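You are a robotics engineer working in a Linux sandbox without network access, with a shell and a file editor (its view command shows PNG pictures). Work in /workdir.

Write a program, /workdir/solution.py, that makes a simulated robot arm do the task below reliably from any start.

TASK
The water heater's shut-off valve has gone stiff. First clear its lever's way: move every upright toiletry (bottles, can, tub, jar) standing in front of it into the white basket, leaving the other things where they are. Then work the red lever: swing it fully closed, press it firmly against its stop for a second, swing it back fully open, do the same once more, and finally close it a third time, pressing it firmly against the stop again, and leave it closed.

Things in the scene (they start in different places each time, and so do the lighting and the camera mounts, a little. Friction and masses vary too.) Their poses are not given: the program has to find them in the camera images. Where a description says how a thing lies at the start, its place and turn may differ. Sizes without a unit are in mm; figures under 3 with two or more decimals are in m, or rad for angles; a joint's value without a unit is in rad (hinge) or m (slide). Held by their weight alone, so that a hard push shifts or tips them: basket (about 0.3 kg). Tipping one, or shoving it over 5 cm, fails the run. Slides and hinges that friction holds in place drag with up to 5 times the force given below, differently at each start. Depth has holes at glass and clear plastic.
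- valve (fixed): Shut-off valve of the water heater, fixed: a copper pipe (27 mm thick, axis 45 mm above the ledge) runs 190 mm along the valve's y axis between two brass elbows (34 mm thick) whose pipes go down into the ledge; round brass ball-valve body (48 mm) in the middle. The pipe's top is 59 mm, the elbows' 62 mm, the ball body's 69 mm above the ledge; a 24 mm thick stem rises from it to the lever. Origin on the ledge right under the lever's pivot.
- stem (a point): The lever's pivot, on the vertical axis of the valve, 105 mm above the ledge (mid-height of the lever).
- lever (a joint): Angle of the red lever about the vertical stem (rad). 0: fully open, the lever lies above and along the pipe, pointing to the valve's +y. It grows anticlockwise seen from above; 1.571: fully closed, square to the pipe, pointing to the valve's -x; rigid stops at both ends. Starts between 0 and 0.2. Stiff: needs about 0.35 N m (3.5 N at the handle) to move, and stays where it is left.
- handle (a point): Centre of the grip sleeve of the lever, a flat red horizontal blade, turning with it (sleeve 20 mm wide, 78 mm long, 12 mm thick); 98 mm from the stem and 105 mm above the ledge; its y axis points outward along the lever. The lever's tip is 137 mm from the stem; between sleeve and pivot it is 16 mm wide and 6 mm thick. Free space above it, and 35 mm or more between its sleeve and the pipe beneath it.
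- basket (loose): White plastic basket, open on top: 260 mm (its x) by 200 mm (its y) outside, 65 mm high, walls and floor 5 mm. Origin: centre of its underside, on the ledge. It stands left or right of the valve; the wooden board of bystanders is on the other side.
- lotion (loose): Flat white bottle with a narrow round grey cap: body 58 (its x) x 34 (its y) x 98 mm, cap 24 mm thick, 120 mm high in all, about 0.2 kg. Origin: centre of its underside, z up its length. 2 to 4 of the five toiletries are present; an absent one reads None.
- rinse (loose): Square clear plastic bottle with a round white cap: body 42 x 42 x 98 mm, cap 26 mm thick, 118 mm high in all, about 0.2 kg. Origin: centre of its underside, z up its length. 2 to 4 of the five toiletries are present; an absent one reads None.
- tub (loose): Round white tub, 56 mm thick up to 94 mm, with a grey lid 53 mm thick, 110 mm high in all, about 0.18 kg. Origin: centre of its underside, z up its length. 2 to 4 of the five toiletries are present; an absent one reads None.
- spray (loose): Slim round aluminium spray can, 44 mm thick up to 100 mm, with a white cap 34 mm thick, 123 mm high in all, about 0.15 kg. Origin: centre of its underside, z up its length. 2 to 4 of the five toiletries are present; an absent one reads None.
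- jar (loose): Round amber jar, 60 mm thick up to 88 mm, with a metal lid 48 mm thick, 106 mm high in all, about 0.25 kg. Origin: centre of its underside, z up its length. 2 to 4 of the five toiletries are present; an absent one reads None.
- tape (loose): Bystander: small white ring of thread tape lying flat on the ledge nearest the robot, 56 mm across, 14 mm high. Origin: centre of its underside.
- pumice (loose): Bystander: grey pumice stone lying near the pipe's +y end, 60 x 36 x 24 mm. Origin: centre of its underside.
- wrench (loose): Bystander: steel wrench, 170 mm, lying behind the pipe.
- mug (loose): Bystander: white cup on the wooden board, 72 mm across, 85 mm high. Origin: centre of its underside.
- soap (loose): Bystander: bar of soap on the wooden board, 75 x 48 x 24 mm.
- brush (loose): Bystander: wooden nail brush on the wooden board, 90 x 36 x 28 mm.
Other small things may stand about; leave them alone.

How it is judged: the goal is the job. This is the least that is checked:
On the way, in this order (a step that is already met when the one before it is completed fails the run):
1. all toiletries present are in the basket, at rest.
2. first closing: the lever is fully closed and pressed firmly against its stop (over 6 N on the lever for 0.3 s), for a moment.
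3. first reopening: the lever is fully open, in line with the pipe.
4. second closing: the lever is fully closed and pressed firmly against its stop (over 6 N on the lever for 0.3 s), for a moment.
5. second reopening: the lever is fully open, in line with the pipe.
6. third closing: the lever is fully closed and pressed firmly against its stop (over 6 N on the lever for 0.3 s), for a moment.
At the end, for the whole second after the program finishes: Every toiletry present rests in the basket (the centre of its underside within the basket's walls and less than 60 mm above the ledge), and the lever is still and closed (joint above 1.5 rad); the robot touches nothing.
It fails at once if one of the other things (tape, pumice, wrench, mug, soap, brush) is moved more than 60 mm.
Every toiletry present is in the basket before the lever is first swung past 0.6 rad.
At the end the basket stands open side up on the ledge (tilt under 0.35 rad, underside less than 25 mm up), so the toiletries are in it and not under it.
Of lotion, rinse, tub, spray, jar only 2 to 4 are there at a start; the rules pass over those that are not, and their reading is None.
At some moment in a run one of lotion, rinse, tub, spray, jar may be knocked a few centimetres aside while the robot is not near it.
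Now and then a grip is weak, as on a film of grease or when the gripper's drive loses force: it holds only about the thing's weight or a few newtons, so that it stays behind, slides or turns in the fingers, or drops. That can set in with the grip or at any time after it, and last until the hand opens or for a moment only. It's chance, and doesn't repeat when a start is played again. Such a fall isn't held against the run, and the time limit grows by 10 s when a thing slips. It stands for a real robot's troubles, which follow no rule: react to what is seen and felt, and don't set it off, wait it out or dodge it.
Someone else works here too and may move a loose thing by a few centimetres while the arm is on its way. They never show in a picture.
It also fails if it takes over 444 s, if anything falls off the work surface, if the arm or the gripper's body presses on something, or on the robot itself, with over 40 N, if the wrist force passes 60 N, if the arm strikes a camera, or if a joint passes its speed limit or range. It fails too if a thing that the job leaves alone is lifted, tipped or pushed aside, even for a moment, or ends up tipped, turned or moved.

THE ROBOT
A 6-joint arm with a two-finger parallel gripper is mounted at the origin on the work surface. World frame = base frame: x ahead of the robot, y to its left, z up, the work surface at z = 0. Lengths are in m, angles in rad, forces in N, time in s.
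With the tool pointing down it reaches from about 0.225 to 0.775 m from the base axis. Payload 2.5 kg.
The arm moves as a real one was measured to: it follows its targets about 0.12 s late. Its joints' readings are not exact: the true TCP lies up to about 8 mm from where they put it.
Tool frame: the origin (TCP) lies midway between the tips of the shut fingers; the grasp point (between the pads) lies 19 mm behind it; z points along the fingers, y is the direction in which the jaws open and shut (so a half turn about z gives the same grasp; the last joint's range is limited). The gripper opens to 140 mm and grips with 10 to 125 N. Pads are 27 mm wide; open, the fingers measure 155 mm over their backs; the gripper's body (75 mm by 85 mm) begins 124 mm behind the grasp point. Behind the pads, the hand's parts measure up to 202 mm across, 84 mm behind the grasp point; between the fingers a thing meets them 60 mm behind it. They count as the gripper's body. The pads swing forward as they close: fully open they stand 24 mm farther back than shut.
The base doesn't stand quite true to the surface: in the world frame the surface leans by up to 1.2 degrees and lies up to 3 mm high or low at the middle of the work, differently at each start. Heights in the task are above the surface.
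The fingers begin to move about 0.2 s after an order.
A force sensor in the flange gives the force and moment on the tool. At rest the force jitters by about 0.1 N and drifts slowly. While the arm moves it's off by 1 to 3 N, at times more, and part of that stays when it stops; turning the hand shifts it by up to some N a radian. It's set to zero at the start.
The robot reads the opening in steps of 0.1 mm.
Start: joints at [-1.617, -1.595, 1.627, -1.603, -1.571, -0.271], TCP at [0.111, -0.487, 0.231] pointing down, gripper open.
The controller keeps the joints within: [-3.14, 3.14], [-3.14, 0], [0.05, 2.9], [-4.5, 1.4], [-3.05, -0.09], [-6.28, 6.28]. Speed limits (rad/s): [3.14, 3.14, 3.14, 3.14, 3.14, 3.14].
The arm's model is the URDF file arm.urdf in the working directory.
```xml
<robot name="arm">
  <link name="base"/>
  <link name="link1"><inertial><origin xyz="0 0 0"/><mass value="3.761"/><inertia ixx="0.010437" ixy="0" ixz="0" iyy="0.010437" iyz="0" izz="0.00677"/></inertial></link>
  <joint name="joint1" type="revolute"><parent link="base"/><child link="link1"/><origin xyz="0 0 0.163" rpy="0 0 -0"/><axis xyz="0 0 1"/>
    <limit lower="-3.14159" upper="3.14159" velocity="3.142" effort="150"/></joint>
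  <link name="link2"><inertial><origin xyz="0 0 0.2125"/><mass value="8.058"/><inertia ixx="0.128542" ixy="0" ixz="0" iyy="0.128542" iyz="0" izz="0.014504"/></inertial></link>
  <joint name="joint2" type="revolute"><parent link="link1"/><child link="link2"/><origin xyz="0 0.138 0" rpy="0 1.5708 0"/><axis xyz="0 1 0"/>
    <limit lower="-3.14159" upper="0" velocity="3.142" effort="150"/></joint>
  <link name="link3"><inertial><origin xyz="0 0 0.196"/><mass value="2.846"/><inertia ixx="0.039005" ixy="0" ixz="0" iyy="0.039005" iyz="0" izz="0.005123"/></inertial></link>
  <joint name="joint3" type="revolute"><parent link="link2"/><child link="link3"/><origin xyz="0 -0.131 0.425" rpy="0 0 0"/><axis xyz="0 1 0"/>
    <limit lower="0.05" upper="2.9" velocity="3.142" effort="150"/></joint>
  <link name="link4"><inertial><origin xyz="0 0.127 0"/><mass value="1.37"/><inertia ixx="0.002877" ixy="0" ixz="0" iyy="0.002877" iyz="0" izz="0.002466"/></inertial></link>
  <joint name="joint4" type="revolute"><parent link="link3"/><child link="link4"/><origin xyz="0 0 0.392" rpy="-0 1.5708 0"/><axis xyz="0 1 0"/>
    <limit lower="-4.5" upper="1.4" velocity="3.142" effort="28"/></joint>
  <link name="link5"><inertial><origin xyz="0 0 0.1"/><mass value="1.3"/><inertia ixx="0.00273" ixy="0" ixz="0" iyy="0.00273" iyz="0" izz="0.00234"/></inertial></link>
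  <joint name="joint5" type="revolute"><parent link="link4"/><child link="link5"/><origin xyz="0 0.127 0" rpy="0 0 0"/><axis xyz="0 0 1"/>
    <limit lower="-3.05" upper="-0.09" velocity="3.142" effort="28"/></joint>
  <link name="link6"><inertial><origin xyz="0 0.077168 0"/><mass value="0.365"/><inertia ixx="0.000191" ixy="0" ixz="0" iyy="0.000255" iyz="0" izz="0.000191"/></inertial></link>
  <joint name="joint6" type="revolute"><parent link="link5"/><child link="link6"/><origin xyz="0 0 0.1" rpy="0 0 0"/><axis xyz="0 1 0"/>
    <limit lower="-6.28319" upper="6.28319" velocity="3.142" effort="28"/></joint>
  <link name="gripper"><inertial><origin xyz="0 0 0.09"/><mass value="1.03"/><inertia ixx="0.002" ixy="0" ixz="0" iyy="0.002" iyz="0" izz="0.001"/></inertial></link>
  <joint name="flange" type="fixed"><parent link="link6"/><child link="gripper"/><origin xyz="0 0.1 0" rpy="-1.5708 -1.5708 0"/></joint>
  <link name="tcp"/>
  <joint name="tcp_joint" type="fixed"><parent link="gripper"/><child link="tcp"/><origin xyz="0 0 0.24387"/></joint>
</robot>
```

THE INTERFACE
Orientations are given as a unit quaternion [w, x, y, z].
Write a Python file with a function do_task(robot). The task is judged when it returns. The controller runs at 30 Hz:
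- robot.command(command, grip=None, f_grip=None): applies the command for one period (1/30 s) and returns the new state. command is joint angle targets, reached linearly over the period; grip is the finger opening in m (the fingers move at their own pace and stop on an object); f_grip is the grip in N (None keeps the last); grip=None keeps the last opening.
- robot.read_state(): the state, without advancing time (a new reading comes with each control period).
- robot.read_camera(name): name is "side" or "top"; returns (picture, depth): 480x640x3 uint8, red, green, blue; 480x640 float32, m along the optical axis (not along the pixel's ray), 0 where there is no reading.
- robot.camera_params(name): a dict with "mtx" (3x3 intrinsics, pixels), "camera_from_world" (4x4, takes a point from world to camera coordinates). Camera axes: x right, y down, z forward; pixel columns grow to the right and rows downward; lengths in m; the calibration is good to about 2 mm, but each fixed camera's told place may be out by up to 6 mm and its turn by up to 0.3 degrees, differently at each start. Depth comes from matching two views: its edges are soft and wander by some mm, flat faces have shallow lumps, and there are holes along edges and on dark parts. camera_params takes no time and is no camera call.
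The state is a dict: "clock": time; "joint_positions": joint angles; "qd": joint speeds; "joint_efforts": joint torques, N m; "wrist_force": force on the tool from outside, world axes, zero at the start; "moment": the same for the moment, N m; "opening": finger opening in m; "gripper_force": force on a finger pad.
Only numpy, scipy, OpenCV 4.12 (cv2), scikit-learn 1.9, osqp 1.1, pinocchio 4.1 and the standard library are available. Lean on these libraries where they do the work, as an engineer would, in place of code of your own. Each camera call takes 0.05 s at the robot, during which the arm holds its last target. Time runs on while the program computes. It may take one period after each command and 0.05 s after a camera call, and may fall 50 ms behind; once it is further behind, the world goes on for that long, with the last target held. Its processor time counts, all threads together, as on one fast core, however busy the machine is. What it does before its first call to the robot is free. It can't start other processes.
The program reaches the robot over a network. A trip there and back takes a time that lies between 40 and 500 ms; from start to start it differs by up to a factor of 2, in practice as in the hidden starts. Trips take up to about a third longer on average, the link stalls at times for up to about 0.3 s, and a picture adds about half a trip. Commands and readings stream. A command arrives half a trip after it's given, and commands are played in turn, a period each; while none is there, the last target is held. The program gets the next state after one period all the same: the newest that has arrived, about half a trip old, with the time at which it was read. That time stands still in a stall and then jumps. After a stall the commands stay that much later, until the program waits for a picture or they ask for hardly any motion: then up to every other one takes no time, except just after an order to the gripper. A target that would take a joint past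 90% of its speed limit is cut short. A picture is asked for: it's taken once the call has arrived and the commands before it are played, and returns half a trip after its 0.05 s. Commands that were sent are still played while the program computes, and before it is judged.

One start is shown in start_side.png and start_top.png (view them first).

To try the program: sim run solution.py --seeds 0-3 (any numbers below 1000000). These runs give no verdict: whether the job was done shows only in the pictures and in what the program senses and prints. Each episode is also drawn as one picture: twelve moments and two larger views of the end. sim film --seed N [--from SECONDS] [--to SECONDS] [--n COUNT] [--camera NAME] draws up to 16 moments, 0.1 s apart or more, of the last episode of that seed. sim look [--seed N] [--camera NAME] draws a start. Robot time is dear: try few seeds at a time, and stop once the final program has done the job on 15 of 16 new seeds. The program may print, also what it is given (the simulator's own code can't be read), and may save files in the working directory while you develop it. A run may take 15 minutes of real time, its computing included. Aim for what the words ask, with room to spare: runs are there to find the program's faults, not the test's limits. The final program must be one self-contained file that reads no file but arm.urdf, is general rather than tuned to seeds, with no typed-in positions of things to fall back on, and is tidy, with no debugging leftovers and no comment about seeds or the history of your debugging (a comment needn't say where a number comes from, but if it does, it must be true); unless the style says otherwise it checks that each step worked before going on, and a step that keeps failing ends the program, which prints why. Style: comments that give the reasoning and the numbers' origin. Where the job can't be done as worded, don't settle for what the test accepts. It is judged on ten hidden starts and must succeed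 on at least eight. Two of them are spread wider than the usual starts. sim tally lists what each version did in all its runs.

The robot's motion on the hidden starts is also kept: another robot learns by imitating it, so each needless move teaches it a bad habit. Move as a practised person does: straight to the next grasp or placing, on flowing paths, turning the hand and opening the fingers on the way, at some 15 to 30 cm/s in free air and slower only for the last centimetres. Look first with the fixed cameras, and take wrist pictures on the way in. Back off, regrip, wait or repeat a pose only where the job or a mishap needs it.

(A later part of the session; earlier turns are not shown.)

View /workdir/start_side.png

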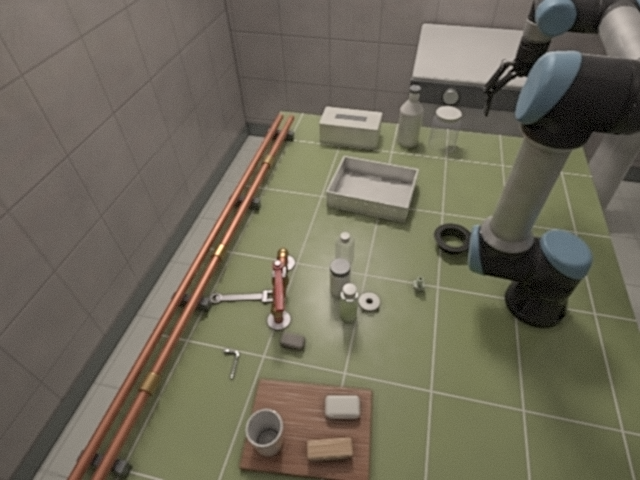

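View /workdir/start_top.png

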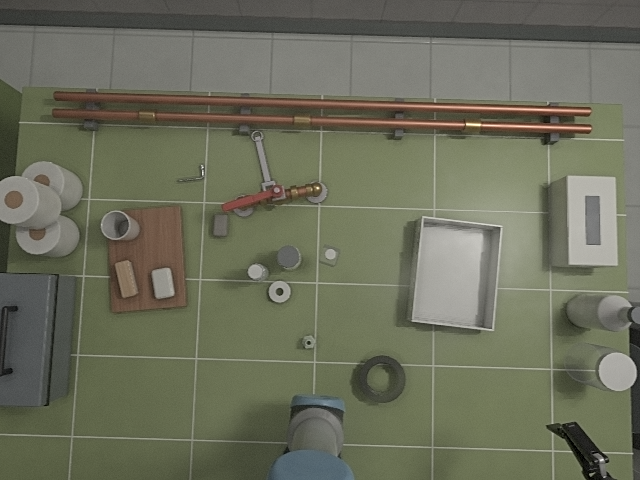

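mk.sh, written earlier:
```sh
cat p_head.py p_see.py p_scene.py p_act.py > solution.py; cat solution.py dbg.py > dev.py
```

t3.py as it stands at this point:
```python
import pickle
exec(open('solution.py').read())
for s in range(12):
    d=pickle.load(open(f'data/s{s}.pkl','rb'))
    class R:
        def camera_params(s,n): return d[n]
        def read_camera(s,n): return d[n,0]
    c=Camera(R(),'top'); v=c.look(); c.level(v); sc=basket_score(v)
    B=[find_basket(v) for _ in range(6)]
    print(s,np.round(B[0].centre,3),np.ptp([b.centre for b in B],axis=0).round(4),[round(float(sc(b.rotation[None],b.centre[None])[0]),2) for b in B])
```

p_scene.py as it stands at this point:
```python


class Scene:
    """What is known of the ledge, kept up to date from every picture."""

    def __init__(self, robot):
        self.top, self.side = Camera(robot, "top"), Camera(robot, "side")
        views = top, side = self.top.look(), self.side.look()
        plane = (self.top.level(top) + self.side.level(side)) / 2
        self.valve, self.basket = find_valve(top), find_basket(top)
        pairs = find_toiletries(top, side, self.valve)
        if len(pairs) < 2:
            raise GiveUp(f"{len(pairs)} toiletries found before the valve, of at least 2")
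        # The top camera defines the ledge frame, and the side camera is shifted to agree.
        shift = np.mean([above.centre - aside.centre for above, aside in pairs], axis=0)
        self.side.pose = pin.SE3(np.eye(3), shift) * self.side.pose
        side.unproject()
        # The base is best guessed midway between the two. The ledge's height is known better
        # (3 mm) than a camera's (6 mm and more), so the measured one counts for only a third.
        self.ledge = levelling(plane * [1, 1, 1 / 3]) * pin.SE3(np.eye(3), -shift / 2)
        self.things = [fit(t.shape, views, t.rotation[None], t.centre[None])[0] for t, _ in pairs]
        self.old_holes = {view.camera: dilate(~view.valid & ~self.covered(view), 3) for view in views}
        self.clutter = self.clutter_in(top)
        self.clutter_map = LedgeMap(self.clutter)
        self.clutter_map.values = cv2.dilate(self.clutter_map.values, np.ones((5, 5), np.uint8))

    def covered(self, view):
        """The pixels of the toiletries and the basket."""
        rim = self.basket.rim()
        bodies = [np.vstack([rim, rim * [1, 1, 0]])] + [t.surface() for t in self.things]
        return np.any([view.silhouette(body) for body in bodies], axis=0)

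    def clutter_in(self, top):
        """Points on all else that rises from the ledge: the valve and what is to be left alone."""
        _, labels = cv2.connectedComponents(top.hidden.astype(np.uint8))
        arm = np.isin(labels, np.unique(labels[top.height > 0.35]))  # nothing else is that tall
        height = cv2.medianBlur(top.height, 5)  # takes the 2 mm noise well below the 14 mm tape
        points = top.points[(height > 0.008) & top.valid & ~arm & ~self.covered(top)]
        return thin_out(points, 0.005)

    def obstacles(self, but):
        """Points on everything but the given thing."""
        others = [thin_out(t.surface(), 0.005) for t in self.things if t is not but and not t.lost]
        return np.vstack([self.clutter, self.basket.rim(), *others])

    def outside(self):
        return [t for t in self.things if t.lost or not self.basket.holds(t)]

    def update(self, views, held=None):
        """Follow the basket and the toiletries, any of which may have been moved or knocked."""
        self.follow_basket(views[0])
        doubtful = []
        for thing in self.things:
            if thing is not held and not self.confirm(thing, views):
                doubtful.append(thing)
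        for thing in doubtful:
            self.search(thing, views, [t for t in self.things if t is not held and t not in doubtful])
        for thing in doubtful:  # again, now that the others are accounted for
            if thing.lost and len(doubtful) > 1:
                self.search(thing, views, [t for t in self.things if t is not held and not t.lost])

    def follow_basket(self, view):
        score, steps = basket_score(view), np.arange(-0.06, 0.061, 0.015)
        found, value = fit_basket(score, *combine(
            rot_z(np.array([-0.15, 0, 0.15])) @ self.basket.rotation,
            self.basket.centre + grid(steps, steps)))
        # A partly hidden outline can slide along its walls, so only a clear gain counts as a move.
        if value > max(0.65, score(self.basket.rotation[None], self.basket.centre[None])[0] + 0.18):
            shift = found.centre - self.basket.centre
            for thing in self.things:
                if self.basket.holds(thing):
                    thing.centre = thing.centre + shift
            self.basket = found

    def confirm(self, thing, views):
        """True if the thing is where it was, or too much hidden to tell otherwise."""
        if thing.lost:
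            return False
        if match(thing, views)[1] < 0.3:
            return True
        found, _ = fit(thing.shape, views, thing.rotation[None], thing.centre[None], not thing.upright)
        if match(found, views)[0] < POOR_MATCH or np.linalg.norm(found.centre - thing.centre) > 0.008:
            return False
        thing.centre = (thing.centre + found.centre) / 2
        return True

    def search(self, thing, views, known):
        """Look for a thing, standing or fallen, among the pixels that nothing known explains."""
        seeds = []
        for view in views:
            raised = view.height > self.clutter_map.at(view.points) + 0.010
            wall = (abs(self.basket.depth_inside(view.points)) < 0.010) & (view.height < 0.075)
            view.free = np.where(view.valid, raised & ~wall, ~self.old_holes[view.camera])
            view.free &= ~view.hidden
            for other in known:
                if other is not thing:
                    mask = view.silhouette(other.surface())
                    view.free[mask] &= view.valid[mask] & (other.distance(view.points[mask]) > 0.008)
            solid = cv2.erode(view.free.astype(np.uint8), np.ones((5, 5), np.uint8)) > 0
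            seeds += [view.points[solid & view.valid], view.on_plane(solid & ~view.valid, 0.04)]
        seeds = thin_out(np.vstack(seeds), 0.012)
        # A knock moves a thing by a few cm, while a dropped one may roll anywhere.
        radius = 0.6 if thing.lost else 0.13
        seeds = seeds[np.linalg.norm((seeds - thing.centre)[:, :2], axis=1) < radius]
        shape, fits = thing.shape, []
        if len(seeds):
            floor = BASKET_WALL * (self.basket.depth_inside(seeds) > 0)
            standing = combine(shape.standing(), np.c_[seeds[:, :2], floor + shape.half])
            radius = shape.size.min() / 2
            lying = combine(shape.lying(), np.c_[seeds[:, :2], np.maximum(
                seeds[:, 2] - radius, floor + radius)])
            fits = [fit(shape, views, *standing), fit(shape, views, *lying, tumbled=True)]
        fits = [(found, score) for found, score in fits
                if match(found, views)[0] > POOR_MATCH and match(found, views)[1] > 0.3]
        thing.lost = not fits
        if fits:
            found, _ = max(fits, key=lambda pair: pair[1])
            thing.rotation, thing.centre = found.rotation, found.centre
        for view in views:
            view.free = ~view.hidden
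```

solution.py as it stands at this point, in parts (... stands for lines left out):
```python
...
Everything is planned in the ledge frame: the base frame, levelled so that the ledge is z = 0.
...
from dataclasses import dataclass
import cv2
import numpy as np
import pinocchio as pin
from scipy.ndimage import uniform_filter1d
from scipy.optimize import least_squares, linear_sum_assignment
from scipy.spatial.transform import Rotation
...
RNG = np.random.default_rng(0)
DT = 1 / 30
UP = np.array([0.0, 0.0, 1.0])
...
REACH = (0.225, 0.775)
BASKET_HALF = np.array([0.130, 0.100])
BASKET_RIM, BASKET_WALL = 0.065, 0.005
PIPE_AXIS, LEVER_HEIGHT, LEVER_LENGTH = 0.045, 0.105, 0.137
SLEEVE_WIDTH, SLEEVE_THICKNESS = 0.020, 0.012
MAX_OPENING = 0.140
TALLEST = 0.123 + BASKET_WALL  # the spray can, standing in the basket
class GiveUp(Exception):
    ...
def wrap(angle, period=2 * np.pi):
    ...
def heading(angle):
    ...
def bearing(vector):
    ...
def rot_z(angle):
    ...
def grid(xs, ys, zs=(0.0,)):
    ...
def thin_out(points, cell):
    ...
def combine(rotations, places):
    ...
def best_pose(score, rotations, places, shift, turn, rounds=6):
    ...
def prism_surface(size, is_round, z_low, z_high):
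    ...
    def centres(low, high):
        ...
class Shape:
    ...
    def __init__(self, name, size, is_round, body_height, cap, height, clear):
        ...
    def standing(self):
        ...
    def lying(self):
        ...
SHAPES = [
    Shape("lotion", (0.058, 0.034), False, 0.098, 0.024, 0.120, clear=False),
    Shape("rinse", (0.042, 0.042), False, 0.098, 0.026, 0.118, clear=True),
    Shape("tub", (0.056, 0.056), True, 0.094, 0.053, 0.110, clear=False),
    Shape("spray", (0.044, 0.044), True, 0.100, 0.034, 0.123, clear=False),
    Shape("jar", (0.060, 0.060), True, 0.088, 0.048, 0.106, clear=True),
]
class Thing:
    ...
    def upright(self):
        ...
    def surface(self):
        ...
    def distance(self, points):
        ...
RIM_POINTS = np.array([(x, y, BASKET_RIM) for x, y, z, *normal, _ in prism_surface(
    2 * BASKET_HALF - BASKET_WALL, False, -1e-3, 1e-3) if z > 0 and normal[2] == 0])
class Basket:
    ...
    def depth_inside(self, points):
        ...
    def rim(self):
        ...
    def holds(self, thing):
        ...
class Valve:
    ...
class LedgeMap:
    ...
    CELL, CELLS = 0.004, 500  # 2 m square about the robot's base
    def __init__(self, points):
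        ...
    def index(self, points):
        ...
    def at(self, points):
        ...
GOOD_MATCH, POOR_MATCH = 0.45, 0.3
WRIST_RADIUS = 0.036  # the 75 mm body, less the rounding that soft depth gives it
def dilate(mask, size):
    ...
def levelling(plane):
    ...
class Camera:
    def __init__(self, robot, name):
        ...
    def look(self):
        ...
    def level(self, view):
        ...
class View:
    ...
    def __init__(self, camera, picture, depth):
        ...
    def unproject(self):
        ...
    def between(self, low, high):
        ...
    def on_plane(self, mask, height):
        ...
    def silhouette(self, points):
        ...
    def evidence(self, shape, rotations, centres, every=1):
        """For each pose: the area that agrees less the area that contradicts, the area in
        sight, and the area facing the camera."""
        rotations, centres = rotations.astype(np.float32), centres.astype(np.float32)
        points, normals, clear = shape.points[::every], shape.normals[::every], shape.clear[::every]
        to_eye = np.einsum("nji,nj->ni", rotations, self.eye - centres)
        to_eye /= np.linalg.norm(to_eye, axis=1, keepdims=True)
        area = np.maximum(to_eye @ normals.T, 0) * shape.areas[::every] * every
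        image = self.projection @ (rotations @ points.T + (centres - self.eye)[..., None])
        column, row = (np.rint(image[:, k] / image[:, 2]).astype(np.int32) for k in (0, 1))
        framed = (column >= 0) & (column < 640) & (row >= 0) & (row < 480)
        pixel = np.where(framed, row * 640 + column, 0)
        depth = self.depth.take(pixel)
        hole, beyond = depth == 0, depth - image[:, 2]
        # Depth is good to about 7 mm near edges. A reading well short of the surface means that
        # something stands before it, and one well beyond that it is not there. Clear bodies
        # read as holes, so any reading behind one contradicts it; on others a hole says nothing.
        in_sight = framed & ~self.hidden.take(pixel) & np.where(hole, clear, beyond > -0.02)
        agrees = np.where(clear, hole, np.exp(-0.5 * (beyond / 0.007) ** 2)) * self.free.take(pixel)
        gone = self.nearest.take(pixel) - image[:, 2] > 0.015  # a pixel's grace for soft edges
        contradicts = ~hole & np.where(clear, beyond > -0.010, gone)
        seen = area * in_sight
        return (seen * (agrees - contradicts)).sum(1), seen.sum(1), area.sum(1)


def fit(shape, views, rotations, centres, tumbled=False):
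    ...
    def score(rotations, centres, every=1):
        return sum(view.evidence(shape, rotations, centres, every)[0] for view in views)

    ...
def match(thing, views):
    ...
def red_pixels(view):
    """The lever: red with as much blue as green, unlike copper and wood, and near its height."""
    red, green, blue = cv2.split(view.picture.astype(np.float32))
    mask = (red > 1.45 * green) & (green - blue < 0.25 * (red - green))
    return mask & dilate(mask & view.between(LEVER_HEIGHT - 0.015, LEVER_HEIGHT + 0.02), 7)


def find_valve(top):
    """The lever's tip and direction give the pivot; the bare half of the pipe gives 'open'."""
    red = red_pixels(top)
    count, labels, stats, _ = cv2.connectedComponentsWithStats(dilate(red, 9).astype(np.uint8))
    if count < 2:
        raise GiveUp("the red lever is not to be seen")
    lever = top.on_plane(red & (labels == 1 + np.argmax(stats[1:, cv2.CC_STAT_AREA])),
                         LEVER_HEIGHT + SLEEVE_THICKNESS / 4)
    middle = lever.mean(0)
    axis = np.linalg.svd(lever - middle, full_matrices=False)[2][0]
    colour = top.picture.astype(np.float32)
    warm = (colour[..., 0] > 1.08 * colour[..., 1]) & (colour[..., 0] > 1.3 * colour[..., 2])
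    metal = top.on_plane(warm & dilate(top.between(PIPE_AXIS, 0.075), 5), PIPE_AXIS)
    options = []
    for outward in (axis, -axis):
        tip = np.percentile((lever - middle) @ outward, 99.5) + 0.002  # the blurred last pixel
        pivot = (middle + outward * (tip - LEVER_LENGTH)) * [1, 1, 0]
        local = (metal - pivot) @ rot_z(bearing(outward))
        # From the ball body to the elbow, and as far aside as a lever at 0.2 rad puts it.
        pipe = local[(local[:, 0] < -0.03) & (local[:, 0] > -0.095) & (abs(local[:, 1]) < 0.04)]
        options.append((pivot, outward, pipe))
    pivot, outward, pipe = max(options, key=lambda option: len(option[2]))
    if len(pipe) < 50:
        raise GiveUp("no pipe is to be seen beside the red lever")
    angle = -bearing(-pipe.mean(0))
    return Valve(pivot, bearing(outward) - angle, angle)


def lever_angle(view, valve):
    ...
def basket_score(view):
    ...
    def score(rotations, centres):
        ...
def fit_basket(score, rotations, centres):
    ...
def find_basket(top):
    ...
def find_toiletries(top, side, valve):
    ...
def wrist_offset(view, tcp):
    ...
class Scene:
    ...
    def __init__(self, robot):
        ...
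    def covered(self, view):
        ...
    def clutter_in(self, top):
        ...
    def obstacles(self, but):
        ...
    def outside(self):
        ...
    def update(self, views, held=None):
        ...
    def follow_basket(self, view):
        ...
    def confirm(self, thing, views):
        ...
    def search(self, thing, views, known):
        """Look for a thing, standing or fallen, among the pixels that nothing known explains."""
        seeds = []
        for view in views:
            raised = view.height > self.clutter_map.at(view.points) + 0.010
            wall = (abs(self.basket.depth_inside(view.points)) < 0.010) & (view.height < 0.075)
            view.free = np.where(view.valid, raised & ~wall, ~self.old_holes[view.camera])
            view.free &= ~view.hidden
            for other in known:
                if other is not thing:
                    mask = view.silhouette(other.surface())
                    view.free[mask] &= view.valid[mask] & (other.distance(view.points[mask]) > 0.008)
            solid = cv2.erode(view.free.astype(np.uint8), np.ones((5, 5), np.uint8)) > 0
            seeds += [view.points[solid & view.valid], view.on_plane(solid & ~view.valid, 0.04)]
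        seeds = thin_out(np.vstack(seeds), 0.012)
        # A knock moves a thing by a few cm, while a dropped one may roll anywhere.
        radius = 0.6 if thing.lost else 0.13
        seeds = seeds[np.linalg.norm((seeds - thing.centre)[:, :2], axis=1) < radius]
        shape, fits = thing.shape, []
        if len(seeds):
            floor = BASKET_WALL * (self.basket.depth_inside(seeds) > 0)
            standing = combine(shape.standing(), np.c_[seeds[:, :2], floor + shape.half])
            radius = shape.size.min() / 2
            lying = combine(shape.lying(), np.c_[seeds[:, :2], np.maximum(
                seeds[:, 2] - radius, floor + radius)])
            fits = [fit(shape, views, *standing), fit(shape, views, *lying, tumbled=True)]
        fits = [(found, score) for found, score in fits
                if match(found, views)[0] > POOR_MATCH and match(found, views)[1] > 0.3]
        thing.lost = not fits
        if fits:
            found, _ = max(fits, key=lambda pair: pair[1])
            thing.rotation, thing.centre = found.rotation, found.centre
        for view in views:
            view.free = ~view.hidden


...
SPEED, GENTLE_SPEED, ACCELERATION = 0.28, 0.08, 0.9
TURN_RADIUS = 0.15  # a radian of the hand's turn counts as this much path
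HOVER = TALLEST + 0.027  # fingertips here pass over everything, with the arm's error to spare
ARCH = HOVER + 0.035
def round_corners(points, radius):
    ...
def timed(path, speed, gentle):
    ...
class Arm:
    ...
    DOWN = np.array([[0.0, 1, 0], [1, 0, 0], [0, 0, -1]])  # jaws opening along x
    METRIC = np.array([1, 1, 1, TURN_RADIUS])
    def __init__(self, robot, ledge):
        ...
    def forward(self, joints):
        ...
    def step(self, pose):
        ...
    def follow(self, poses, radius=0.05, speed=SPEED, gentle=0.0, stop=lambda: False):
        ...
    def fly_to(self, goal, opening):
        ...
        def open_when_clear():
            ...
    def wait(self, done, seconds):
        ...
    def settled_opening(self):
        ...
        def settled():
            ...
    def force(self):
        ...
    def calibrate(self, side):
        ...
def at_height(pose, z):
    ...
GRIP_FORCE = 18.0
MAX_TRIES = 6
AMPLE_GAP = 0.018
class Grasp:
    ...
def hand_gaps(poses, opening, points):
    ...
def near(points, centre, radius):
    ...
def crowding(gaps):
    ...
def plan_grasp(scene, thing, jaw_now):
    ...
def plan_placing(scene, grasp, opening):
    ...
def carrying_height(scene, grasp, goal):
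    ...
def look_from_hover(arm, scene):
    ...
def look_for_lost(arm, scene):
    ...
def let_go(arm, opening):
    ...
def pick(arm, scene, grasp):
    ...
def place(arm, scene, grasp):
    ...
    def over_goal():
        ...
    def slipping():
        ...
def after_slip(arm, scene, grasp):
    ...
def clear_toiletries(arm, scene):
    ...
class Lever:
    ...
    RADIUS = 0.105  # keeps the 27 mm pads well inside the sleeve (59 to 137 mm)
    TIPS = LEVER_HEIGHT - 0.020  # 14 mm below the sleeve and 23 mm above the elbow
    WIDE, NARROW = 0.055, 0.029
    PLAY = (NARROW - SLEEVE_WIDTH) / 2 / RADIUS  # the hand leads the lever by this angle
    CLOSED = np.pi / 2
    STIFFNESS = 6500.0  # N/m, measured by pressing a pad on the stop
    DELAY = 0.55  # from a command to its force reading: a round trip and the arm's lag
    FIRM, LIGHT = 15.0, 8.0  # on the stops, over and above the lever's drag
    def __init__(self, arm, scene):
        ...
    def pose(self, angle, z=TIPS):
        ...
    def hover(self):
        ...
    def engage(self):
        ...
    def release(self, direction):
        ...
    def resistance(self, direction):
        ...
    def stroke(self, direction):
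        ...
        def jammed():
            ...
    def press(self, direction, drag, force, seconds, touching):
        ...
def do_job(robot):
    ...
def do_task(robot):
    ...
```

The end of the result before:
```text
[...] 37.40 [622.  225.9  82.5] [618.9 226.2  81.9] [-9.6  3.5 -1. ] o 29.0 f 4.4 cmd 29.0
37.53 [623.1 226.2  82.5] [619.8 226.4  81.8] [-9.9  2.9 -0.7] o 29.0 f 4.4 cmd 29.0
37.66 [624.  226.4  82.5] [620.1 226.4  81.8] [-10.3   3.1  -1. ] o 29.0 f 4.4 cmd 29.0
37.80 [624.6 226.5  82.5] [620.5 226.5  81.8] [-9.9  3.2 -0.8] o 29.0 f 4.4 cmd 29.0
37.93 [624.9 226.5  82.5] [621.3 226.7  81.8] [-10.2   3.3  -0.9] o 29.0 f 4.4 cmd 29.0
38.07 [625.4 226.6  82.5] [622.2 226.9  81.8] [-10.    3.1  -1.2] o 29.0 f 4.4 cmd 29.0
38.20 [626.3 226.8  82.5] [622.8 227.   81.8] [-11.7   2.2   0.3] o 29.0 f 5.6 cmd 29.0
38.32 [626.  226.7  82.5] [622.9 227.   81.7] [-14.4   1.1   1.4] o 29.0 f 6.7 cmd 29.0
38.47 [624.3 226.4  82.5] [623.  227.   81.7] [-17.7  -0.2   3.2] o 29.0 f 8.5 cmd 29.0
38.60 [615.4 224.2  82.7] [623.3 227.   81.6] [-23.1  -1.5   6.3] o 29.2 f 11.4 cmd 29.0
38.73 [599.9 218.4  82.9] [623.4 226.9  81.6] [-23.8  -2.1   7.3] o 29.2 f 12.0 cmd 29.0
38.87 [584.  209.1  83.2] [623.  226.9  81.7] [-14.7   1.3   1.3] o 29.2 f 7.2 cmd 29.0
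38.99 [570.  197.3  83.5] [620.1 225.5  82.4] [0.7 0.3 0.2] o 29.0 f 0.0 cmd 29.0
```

```bash
cd /workdir; cat > t4.py <<'E'
import pickle
exec(open('solution.py').read())
ims=[]
for s in (0,1,3,8,2,11):
    d=pickle.load(open(f'data/s{s}.pkl','rb'))
    class R:
        def camera_params(s,n): return d[n]
        def read_camera(s,n): return d[n,0]
    sc=Scene(R()); top=sc.top.look(); va=sc.valve; print(s,va)
    colour = top.picture.astype(np.float32)
    warm = (colour[..., 0] > 1.08 * colour[..., 1]) & (colour[..., 0] > 1.3 * colour[..., 2])
    M=top.picture.copy(); M[warm& dilate(top.between(PIPE_AXIS, 0.075), 5)]=(255,255,0); M[red_pixels(top)]=(255,0,255)
    row=[]
    for img,z,v in ((top.picture,.045,top),(M,.045,top),(top.picture,.111,top)):
        a,b=np.meshgrid(np.arange(150,-130,-.45)*1e-3,np.arange(-40,40,.45)*1e-3)
        P=va.pivot+z*UP+a[...,None]*heading(va.open_bearing)+b[...,None]*heading(va.open_bearing+np.pi/2)
        q=(P-v.eye)@v.projection.T; q=(q[...,:2]/q[...,2:]).astype('f4')
        I=cv2.remap(img,q[...,0],q[...,1],cv2.INTER_CUBIC)[...,::-1].copy(); I[89,::2]=(255,255,0); I[::2,333]=(255,255,0)
        for e in (-.095,.095,.137): I[::2,int((.15-e)/.45e-3)]=(255,255,0)
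        row.append(I)
    ims.append(np.hstack(row))
cv2.imwrite('v.png',np.vstack(ims))
E
python t4.py
```

View /workdir/v.png

```text
0 Valve(pivot=array([0.65837479, 0.0530929 , 0.        ]), open_bearing=np.float64(1.4736936565462737), angle=np.float64(0.0037290576871246654))
1 Valve(pivot=array([0.63886714, 0.12987103, 0.        ]), open_bearing=np.float64(1.8264196937481656), angle=np.float64(-0.03389309100310944))
3 Valve(pivot=array([0.66294956, 0.02131904, 0.        ]), open_bearing=np.float64(2.0458400225839006), angle=np.float64(-0.012955424805580209))
8 Valve(pivot=array([ 0.64103442, -0.01703829,  0.        ]), open_bearing=np.float64(1.3720812127673112), angle=np.float64(0.056211657754234215))
2 Valve(pivot=array([ 0.66181594, -0.04441674,  0.        ]), open_bearing=np.float64(1.378929143161875), angle=np.float64(0.006598706035512558))
11 Valve(pivot=array([ 0.60953784, -0.04204853,  0.        ]), open_bearing=np.float64(1.5477408593517992), angle=np.float64(0.17698605600769793))
```

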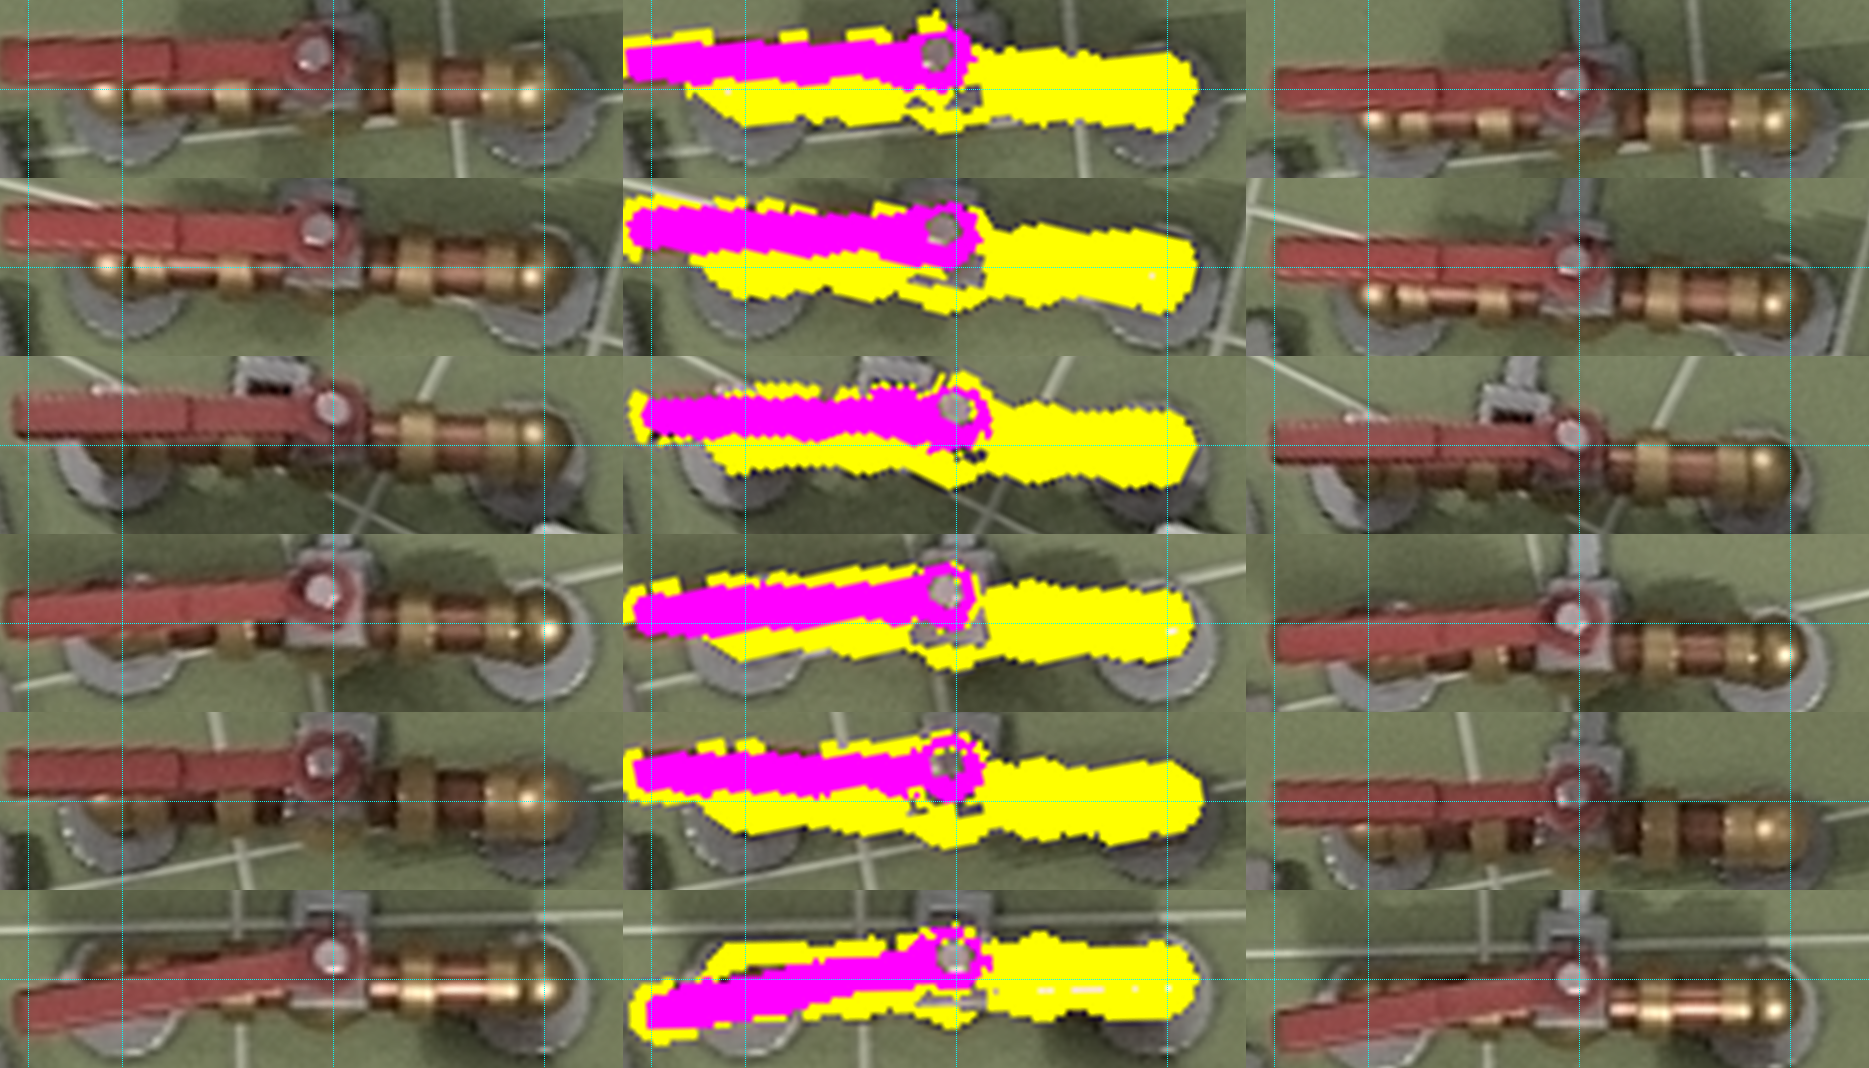

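```bash
cd /workdir; python - <<'E'
s=open('p_see.py').read()
s=s.replace('''        tip = np.percentile((lever - middle) @ outward, 99.5) + 0.002  # the blurred last pixel
        pivot = (middle + outward * (tip - LEVER_LENGTH)) * [1, 1, 0]
''','''        tip = np.percentile((lever - middle) @ outward, 99.5)
        pivot = find_nut(top, middle + outward * (tip - LEVER_LENGTH))
''')
s=s.replace('''def find_valve(top):
    """The lever's tip and direction give the pivot; the bare half of the pipe gives 'open'."""''','''def find_nut(top, guess):
    """The pivot, on the ledge: the grey nut within the lever's red hub, 30 mm across."""
    around = top.silhouette(guess + grid((-0.02, 0.02), (-0.02, 0.02)))
    points = top.on_plane(around, LEVER_HEIGHT + 0.012)[:, :2]
    red, green, _ = top.picture[around].astype(float).T
    greyness = np.clip(green / (red + 1) - 0.65, 1e-3, 0.3)
    centre = guess[:2]
    for _ in range(5):
        centre = np.average(points, axis=0,
                            weights=greyness * (np.linalg.norm(points - centre, axis=1) < 0.011))
    return np.r_[centre, 0]


def find_valve(top):
    """The lever leads to the pivot, and the half of the pipe that it leaves bare gives 'open'."""''')
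s=s.replace('''    angle = -bearing(-pipe.mean(0))
    return Valve(pivot, bearing(outward) - angle, angle)''','''    open_bearing = bearing(outward) + bearing(-pipe.mean(0))
    return Valve(pivot, open_bearing, wrap(bearing(middle - pivot) - open_bearing))''')
s=s.replace('''        to_eye /= np.linalg.norm(to_eye, axis=1, keepdims=True)
''','''        to_eye /= np.linalg.norm(to_eye, axis=1, keepdims=True) ** 3  # areas as the camera sees them
''')
s=s.replace('''        return sum(view.evidence(shape, rotations, centres, every)[0] for view in views)
''','''        sunk = np.maximum(-0.002 - centres[:, 2] - (rotations[:, 2] @ shape.points[::5].T).min(1), 0)
        # Each mm below the ledge costs about a tenth of a good fit's score.
        return sum(view.evidence(shape, rotations, centres, every)[0] for view in views) - 0.4 * sunk
''')
open('p_see.py','w').write(s)
s=open('p_scene.py').read()
s=s.replace('''            found, _ = max(fits, key=lambda pair: pair[1])
''','''            # A fallen pose has more freedom to fit with, so it has to win clearly.
            found, _ = max(fits, key=lambda pair: pair[1] * (1.2 if pair[0].upright else 1))
''')
open('p_scene.py','w').write(s)
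E
sh mk.sh; python t4.py; python - <<'E'
import pickle
exec(open('/workdir/solution.py').read())
for s in range(12):
    d=pickle.load(open(f'data/s{s}.pkl','rb'))
    for k in (0,1):
      class R:
        def camera_params(s,n): return d[n]
        def read_camera(s,n): return d[n,k]
      sc=Scene(R()); print(s,sc.valve.pivot.round(4),round(sc.valve.open_bearing,3),round(sc.valve.angle,3),round(lever_angle(sc.side.look(),sc.valve),3),[t.shape.name for t in sc.things])
E
```

```text
0 Valve(pivot=array([0.66061429, 0.05580557, 0.        ]), open_bearing=np.float64(1.4440418717068364), angle=np.float64(0.06734655625950392))
1 Valve(pivot=array([0.64052402, 0.1327877 , 0.        ]), open_bearing=np.float64(1.792023123530958), angle=np.float64(0.03875860501769646))
3 Valve(pivot=array([0.66438617, 0.02566405, 0.        ]), open_bearing=np.float64(1.9954895064639246), angle=np.float64(0.09386603015681283))
8 Valve(pivot=array([ 0.64321919, -0.01403036,  0.        ]), open_bearing=np.float64(1.3466467948183136), angle=np.float64(0.1095737236836185))
2 Valve(pivot=array([ 0.66448369, -0.04163304,  0.        ]), open_bearing=np.float64(1.345554600143581), angle=np.float64(0.07635443629170613))
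11 Valve(pivot=array([ 0.60916123, -0.03916541,  0.        ]), open_bearing=np.float64(1.5534849082067308), angle=np.float64(0.1723728478950317))
0 [0.6606 0.0558 0.    ] 1.444 0.067 0.059 ['rinse', 'jar', 'spray', 'tub']
0 [0.6607 0.0558 0.    ] 1.451 0.06 0.054 ['rinse', 'jar', 'spray', 'tub']
1 [0.6405 0.1328 0.    ] 1.792 0.039 0.04 ['jar', 'rinse', 'lotion']
1 [0.6405 0.1327 0.    ] 1.793 0.036 0.028 ['jar', 'rinse', 'lotion']
2 [ 0.6645 -0.0416  0.    ] 1.346 0.076 0.092 ['tub', 'rinse', 'spray']
2 [ 0.6645 -0.0417  0.    ] 1.34 0.081 0.097 ['tub', 'rinse', 'spray']
3 [0.6644 0.0257 0.    ] 1.995 0.094 0.044 ['lotion', 'jar']
3 [0.6644 0.0257 0.    ] 1.998 0.091 0.059 ['lotion', 'jar']
4 [ 0.6648 -0.1018  0.    ] 1.42 0.143 0.147 ['lotion', 'spray', 'tub']
4 [ 0.6648 -0.1018  0.    ] 1.416 0.149 0.17 ['lotion', 'spray', 'tub']
5 [0.5897 0.0013 0.    ] 1.704 0.098 0.106 ['rinse', 'lotion']
5 [0.5897 0.0014 0.    ] 1.701 0.101 0.117 ['rinse', 'lotion']
6 [0.6624 0.0889 0.    ] 1.756 0.148 0.103 ['rinse', 'lotion', 'jar', 'spray']
6 [0.6624 0.089  0.    ] 1.757 0.148 0.097 ['rinse', 'jar', 'lotion', 'spray']
7 [ 0.6626 -0.0121  0.    ] 1.353 0.087 0.044 ['spray', 'rinse', 'jar']
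7 [ 0.6626 -0.012   0.    ] 1.351 0.091 0.054 ['spray', 'rinse', 'jar']
8 [ 0.6432 -0.014   0.    ] 1.347 0.11 0.123 ['tub', 'jar']
8 [ 0.6433 -0.014   0.    ] 1.334 0.127 0.129 ['tub', 'jar']
9 [0.6289 0.0312 0.    ] 1.648 0.124 0.125 ['lotion', 'rinse', 'jar', 'spray']
9 [0.6289 0.0311 0.    ] 1.65 0.122 0.114 ['lotion', 'rinse', 'jar', 'spray']
10 [ 0.6046 -0.0954  0.    ] 1.329 0.025 0.036 ['tub', 'jar', 'spray']
10 [ 0.6044 -0.0953  0.    ] 1.329 0.024 0.033 ['tub', 'jar', 'spray']
11 [ 0.6092 -0.0392  0.    ] 1.553 0.172 0.181 ['tub', 'lotion']
11 [ 0.6092 -0.0391  0.    ] 1.554 0.172 0.167 ['tub', 'lotion']
```

```bash
cd /workdir; python - <<'E'
s=open('p_scene.py').read()
i=s.index('        if match(thing, views)[1] < 0.3:'); j=s.index('    def search')
s=s[:i]+'''        quality, in_sight = match(thing, views)
        if in_sight < 0.3:
            return True
        found, _ = fit(thing.shape, views, thing.rotation[None], thing.centre[None], not thing.upright)
        new_quality, new_in_sight = match(found, views)
        if new_quality > POOR_MATCH and np.linalg.norm(found.centre - thing.centre) < 0.008:
            thing.centre = (thing.centre + found.centre) / 2
            return True
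        # A partly hidden thing fits in a range of places; it counts as moved only for a clear gain.
        return quality > 0.7 and new_quality < quality + 0.1

'''+s[j:]
s=s.replace("        new_quality, new_in_sight = match(found, views)\n","        new_quality = match(found, views)[0]\n")
s=s.replace('''        seeds = thin_out(np.vstack(seeds), 0.012)
''','''        seeds = thin_out(np.vstack(seeds + [thing.centre]), 0.012)
''')
i=s.index('        shape, fits = thing.shape, []'); j=s.index('        fits = [(found, score) for')
s=s[:i]+'''        shape, thickness = thing.shape, thing.shape.size.min()
        floor = BASKET_WALL * (self.basket.depth_inside(seeds) > 0)
        standing = np.c_[seeds[:, :2], floor + shape.half]
        lying = np.c_[seeds[:, :2], np.maximum(seeds[:, 2], floor + thickness) - thickness / 2]
        fits = [fit(shape, views, *combine(shape.standing(), standing)),
                fit(shape, views, *combine(shape.lying(), lying), tumbled=True)]
'''+s[j:]
open('p_scene.py','w').write(s)
E
sh mk.sh; sim run dev.py --seeds 2-5
```

```text
seed 2: ran (48.14 s, 0.17 s of it while the program computed)
  peaks (forces smoothed over 0.04 s; joint_speed as a share of its limit): {'wrist_N': 46.16, 'joint_speed': 0.49}; upsets: ['basket was moved 19 mm at 5.5 s']
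  printed:
    found: tub, rinse, spray
    4.2 wrist_offset [3 3] (10ms)
    6.0 pick ('spray', ([472, -102, 61], 'w', 43, 'gap', 67, 'F', 18.2)) (188ms)
    6.0 plan_placing ([60, -45, 56], np.float64(-0.0)) (9ms)
    12.1 wrist_offset [2 0] (4ms)
    14.0 pick ('tub', ([599, 58, 48], 'w', 55, 'gap', 18, 'F', 18.4)) (159ms)
    14.0 plan_placing ([-60, -45, 53], np.float64(-0.26)) (9ms)
    21.0 wrist_offset [2 1] (5ms)
    22.8 pick ('rinse', ([517, 83, 56], 'w', 41, 'gap', 45, 'F', 18.3)) (161ms)
    22.8 plan_placing ([60, 45, 55], np.float64(-0.0)) (11ms)
    29.0 wrist_offset [-3  0] (7ms)
    29.0 lever_angle (np.float64(0.098), np.float64(0.076)) (9ms)
    34.2 press (True, 1, 'drag 11.3 felt 14.7 pad 24.8', 'angle 1.649') (62ms)
    36.5 press (True, -1, 'drag 10.0 felt 5.1 pad 14.5', 'angle -0.036') (12ms)
    39.8 press (True, 1, 'drag 11.2 felt 15.1 pad 24.9', 'angle 1.649') (35ms)
    41.9 press (True, -1, 'drag 10.3 felt 19.0 pad 28.7', 'angle -0.036') (9ms)
    45.1 press (True, 1, 'drag 11.9 felt 14.8 pad 25.5', 'angle 1.650') (42ms)
    46.7 lever_angle (np.float64(1.573), np.float64(0.076)) (7ms)
    done: toiletries in the basket, valve closed three times and left closed
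    ID 24775
seed 3: ran (44.92 s, 0.28 s of it while the program computed)
  peaks (forces smoothed over 0.04 s; joint_speed as a share of its limit): {'wrist_N': 28.34, 'joint_speed': 0.5}; upsets: ['basket was moved 25 mm at 2.5 s', 'jar knocked at 34.5 s']
  printed:
    found: lotion, jar
    4.3 wrist_offset [1 0] (6ms)
    6.1 pick ('lotion', ([642, -95, 58], 'w', 34, 'gap', 32, 'F', 18.3)) (171ms)
    6.1 plan_placing ([60, 45, 55], np.float64(-0.26)) (13ms)
    the lotion slipped out
    7.5 wrist_offset [0 0] (5ms)
    7.5 search ('lotion', ['side'], [642, -99, 49], [0.0, 0.0, 1.0], '0.76 0.89', np.False_) (33ms)
    8.5 wrist_offset [1 0] (6ms)
    10.3 pick ('lotion', ([643, -99, 58], 'w', 33, 'gap', 32, 'F', 18.2)) (127ms)
    10.3 plan_placing ([60, 45, 55], np.float64(-0.26)) (13ms)
    17.1 wrist_offset [1 0] (4ms)
    18.9 pick ('jar', ([551, 69, 44], 'w', 59, 'gap', 20, 'F', 19.1)) (157ms)
    18.9 plan_placing ([-60, 45, 50], np.float64(-1.05)) (11ms)
    26.4 wrist_offset [0 0] (5ms)
    26.4 lever_angle (np.float64(0.035), np.float64(0.094)) (7ms)
    31.7 press (True, 1, 'drag 10.3 felt 16.9 pad 26.7', 'angle 1.636') (75ms)
    34.0 press (True, -1, 'drag 11.8 felt 6.3 pad 17.4', 'angle -0.034') (18ms)
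    37.1 press (True, 1, 'drag 10.1 felt 14.0 pad 23.5', 'angle 1.639') (35ms)
    39.1 press (True, -1, 'drag 11.2 felt 6.1 pad 17.5', 'angle -0.034') (6ms)
    42.2 press (True, 1, 'drag 9.4 felt 15.1 pad 23.9', 'angle 1.640') (32ms)
    43.5 lever_angle (np.float64(1.594), np.float64(0.094)) (7ms)
    43.5 search ('jar', ['side'], [496, -407, 49], [0.0, 0.0, 1.0], '0.82 0.85', np.True_) (38ms)
    done: toiletries in the basket, valve closed three times and left closed
    ID 150721
seed 4: ran (44.4 s, 0.34 s of it while the program computed)
  peaks (forces smoothed over 0.04 s; joint_speed as a share of its limit): {'wrist_N': 38.14, 'joint_speed': 0.49}
  printed:
    found: lotion, spray, tub
    3.8 wrist_offset [-2 -1] (6ms)
    5.7 pick ('tub', ([480, -171, 48], 'w', 55, 'gap', 17, 'F', 18.5)) (166ms)
    5.7 plan_placing ([60, -45, 53], np.float64(-0.0)) (12ms)
    11.1 wrist_offset [2 0] (5ms)
    12.8 pick ('lotion', ([578, -184, 58], 'w', 33, 'gap', 34, 'F', 18.5)) (144ms)
    12.8 plan_placing ([-60, -45, 55], np.float64(0.26)) (9ms)
    18.4 wrist_offset [-1  0] (6ms)
    20.2 pick ('spray', ([503, 12, 61], 'w', 43, 'gap', 64, 'F', 18.1)) (188ms)
    20.2 plan_placing ([60, 45, 56], np.float64(0.26)) (14ms)
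    26.0 wrist_offset [1 0] (4ms)
    26.0 lever_angle (np.float64(0.166), np.float64(0.144)) (8ms)
    31.2 press (True, 1, 'drag 11.7 felt 15.6 pad 27.3', 'angle 1.640') (65ms)
    33.3 press (True, -1, 'drag 10.4 felt 6.1 pad 16.5', 'angle -0.030') (11ms)
    36.4 press (True, 1, 'drag 11.2 felt 14.7 pad 25.6', 'angle 1.641') (34ms)
    38.6 press (True, -1, 'drag 10.8 felt 9.5 pad 20.5', 'angle -0.030') (8ms)
    41.7 press (True, 1, 'drag 11.2 felt 14.5 pad 26.1', 'angle 1.643') (41ms)
    43.0 lever_angle (np.float64(1.548), np.float64(0.144)) (6ms)
    done: toiletries in the basket, valve closed three times and left closed
    ID 272447
seed 5: ran (41.5 s, 0.21 s of it while the program computed)
  peaks (forces smoothed over 0.04 s; joint_speed as a share of its limit): {'wrist_N': 36.34, 'joint_speed': 0.51}
  printed:
    found: rinse, lotion
    4.7 wrist_offset [-1 -2] (5ms)
    6.6 pick ('lotion', ([435, -20, 58], 'w', 35, 'gap', 59, 'F', 16.8)) (177ms)
    6.6 plan_placing ([-60, 45, 55], np.float64(-0.0)) (7ms)
    13.9 wrist_offset [0 0] (7ms)
    15.7 pick ('rinse', ([523, -101, 56], 'w', 41, 'gap', 52, 'F', 18.9)) (209ms)
    15.7 plan_placing ([60, 45, 55], np.float64(0.79)) (13ms)
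    22.7 wrist_offset [3 1] (5ms)
    22.7 lever_angle (np.float64(0.122), np.float64(0.098)) (4ms)
    27.2 press (True, 1, 'drag 6.8 felt 15.2 pad 23.5', 'angle 1.619') (52ms)
    29.6 press (True, -1, 'drag 9.0 felt 6.1 pad 15.0', 'angle -0.036') (17ms)
    32.8 press (True, 1, 'drag 6.2 felt 14.9 pad 23.3', 'angle 1.618') (34ms)
    35.1 press (True, -1, 'drag 8.6 felt 6.9 pad 16.1', 'angle -0.036') (9ms)
    38.4 press (True, 1, 'drag 6.7 felt 15.2 pad 23.7', 'angle 1.619') (38ms)
    40.0 lever_angle (np.float64(1.547), np.float64(0.098)) (6ms)
    done: toiletries in the basket, valve closed three times and left closed
    ID 69047
seed 2 drawn, picture: /workdir/pics/film_19_2.png
seed 3 drawn, picture: /workdir/pics/film_19_3.png
seed 4 drawn, picture: /workdir/pics/film_19_4.png
seed 5 drawn, picture: /workdir/pics/film_19_5.png
4 run
```

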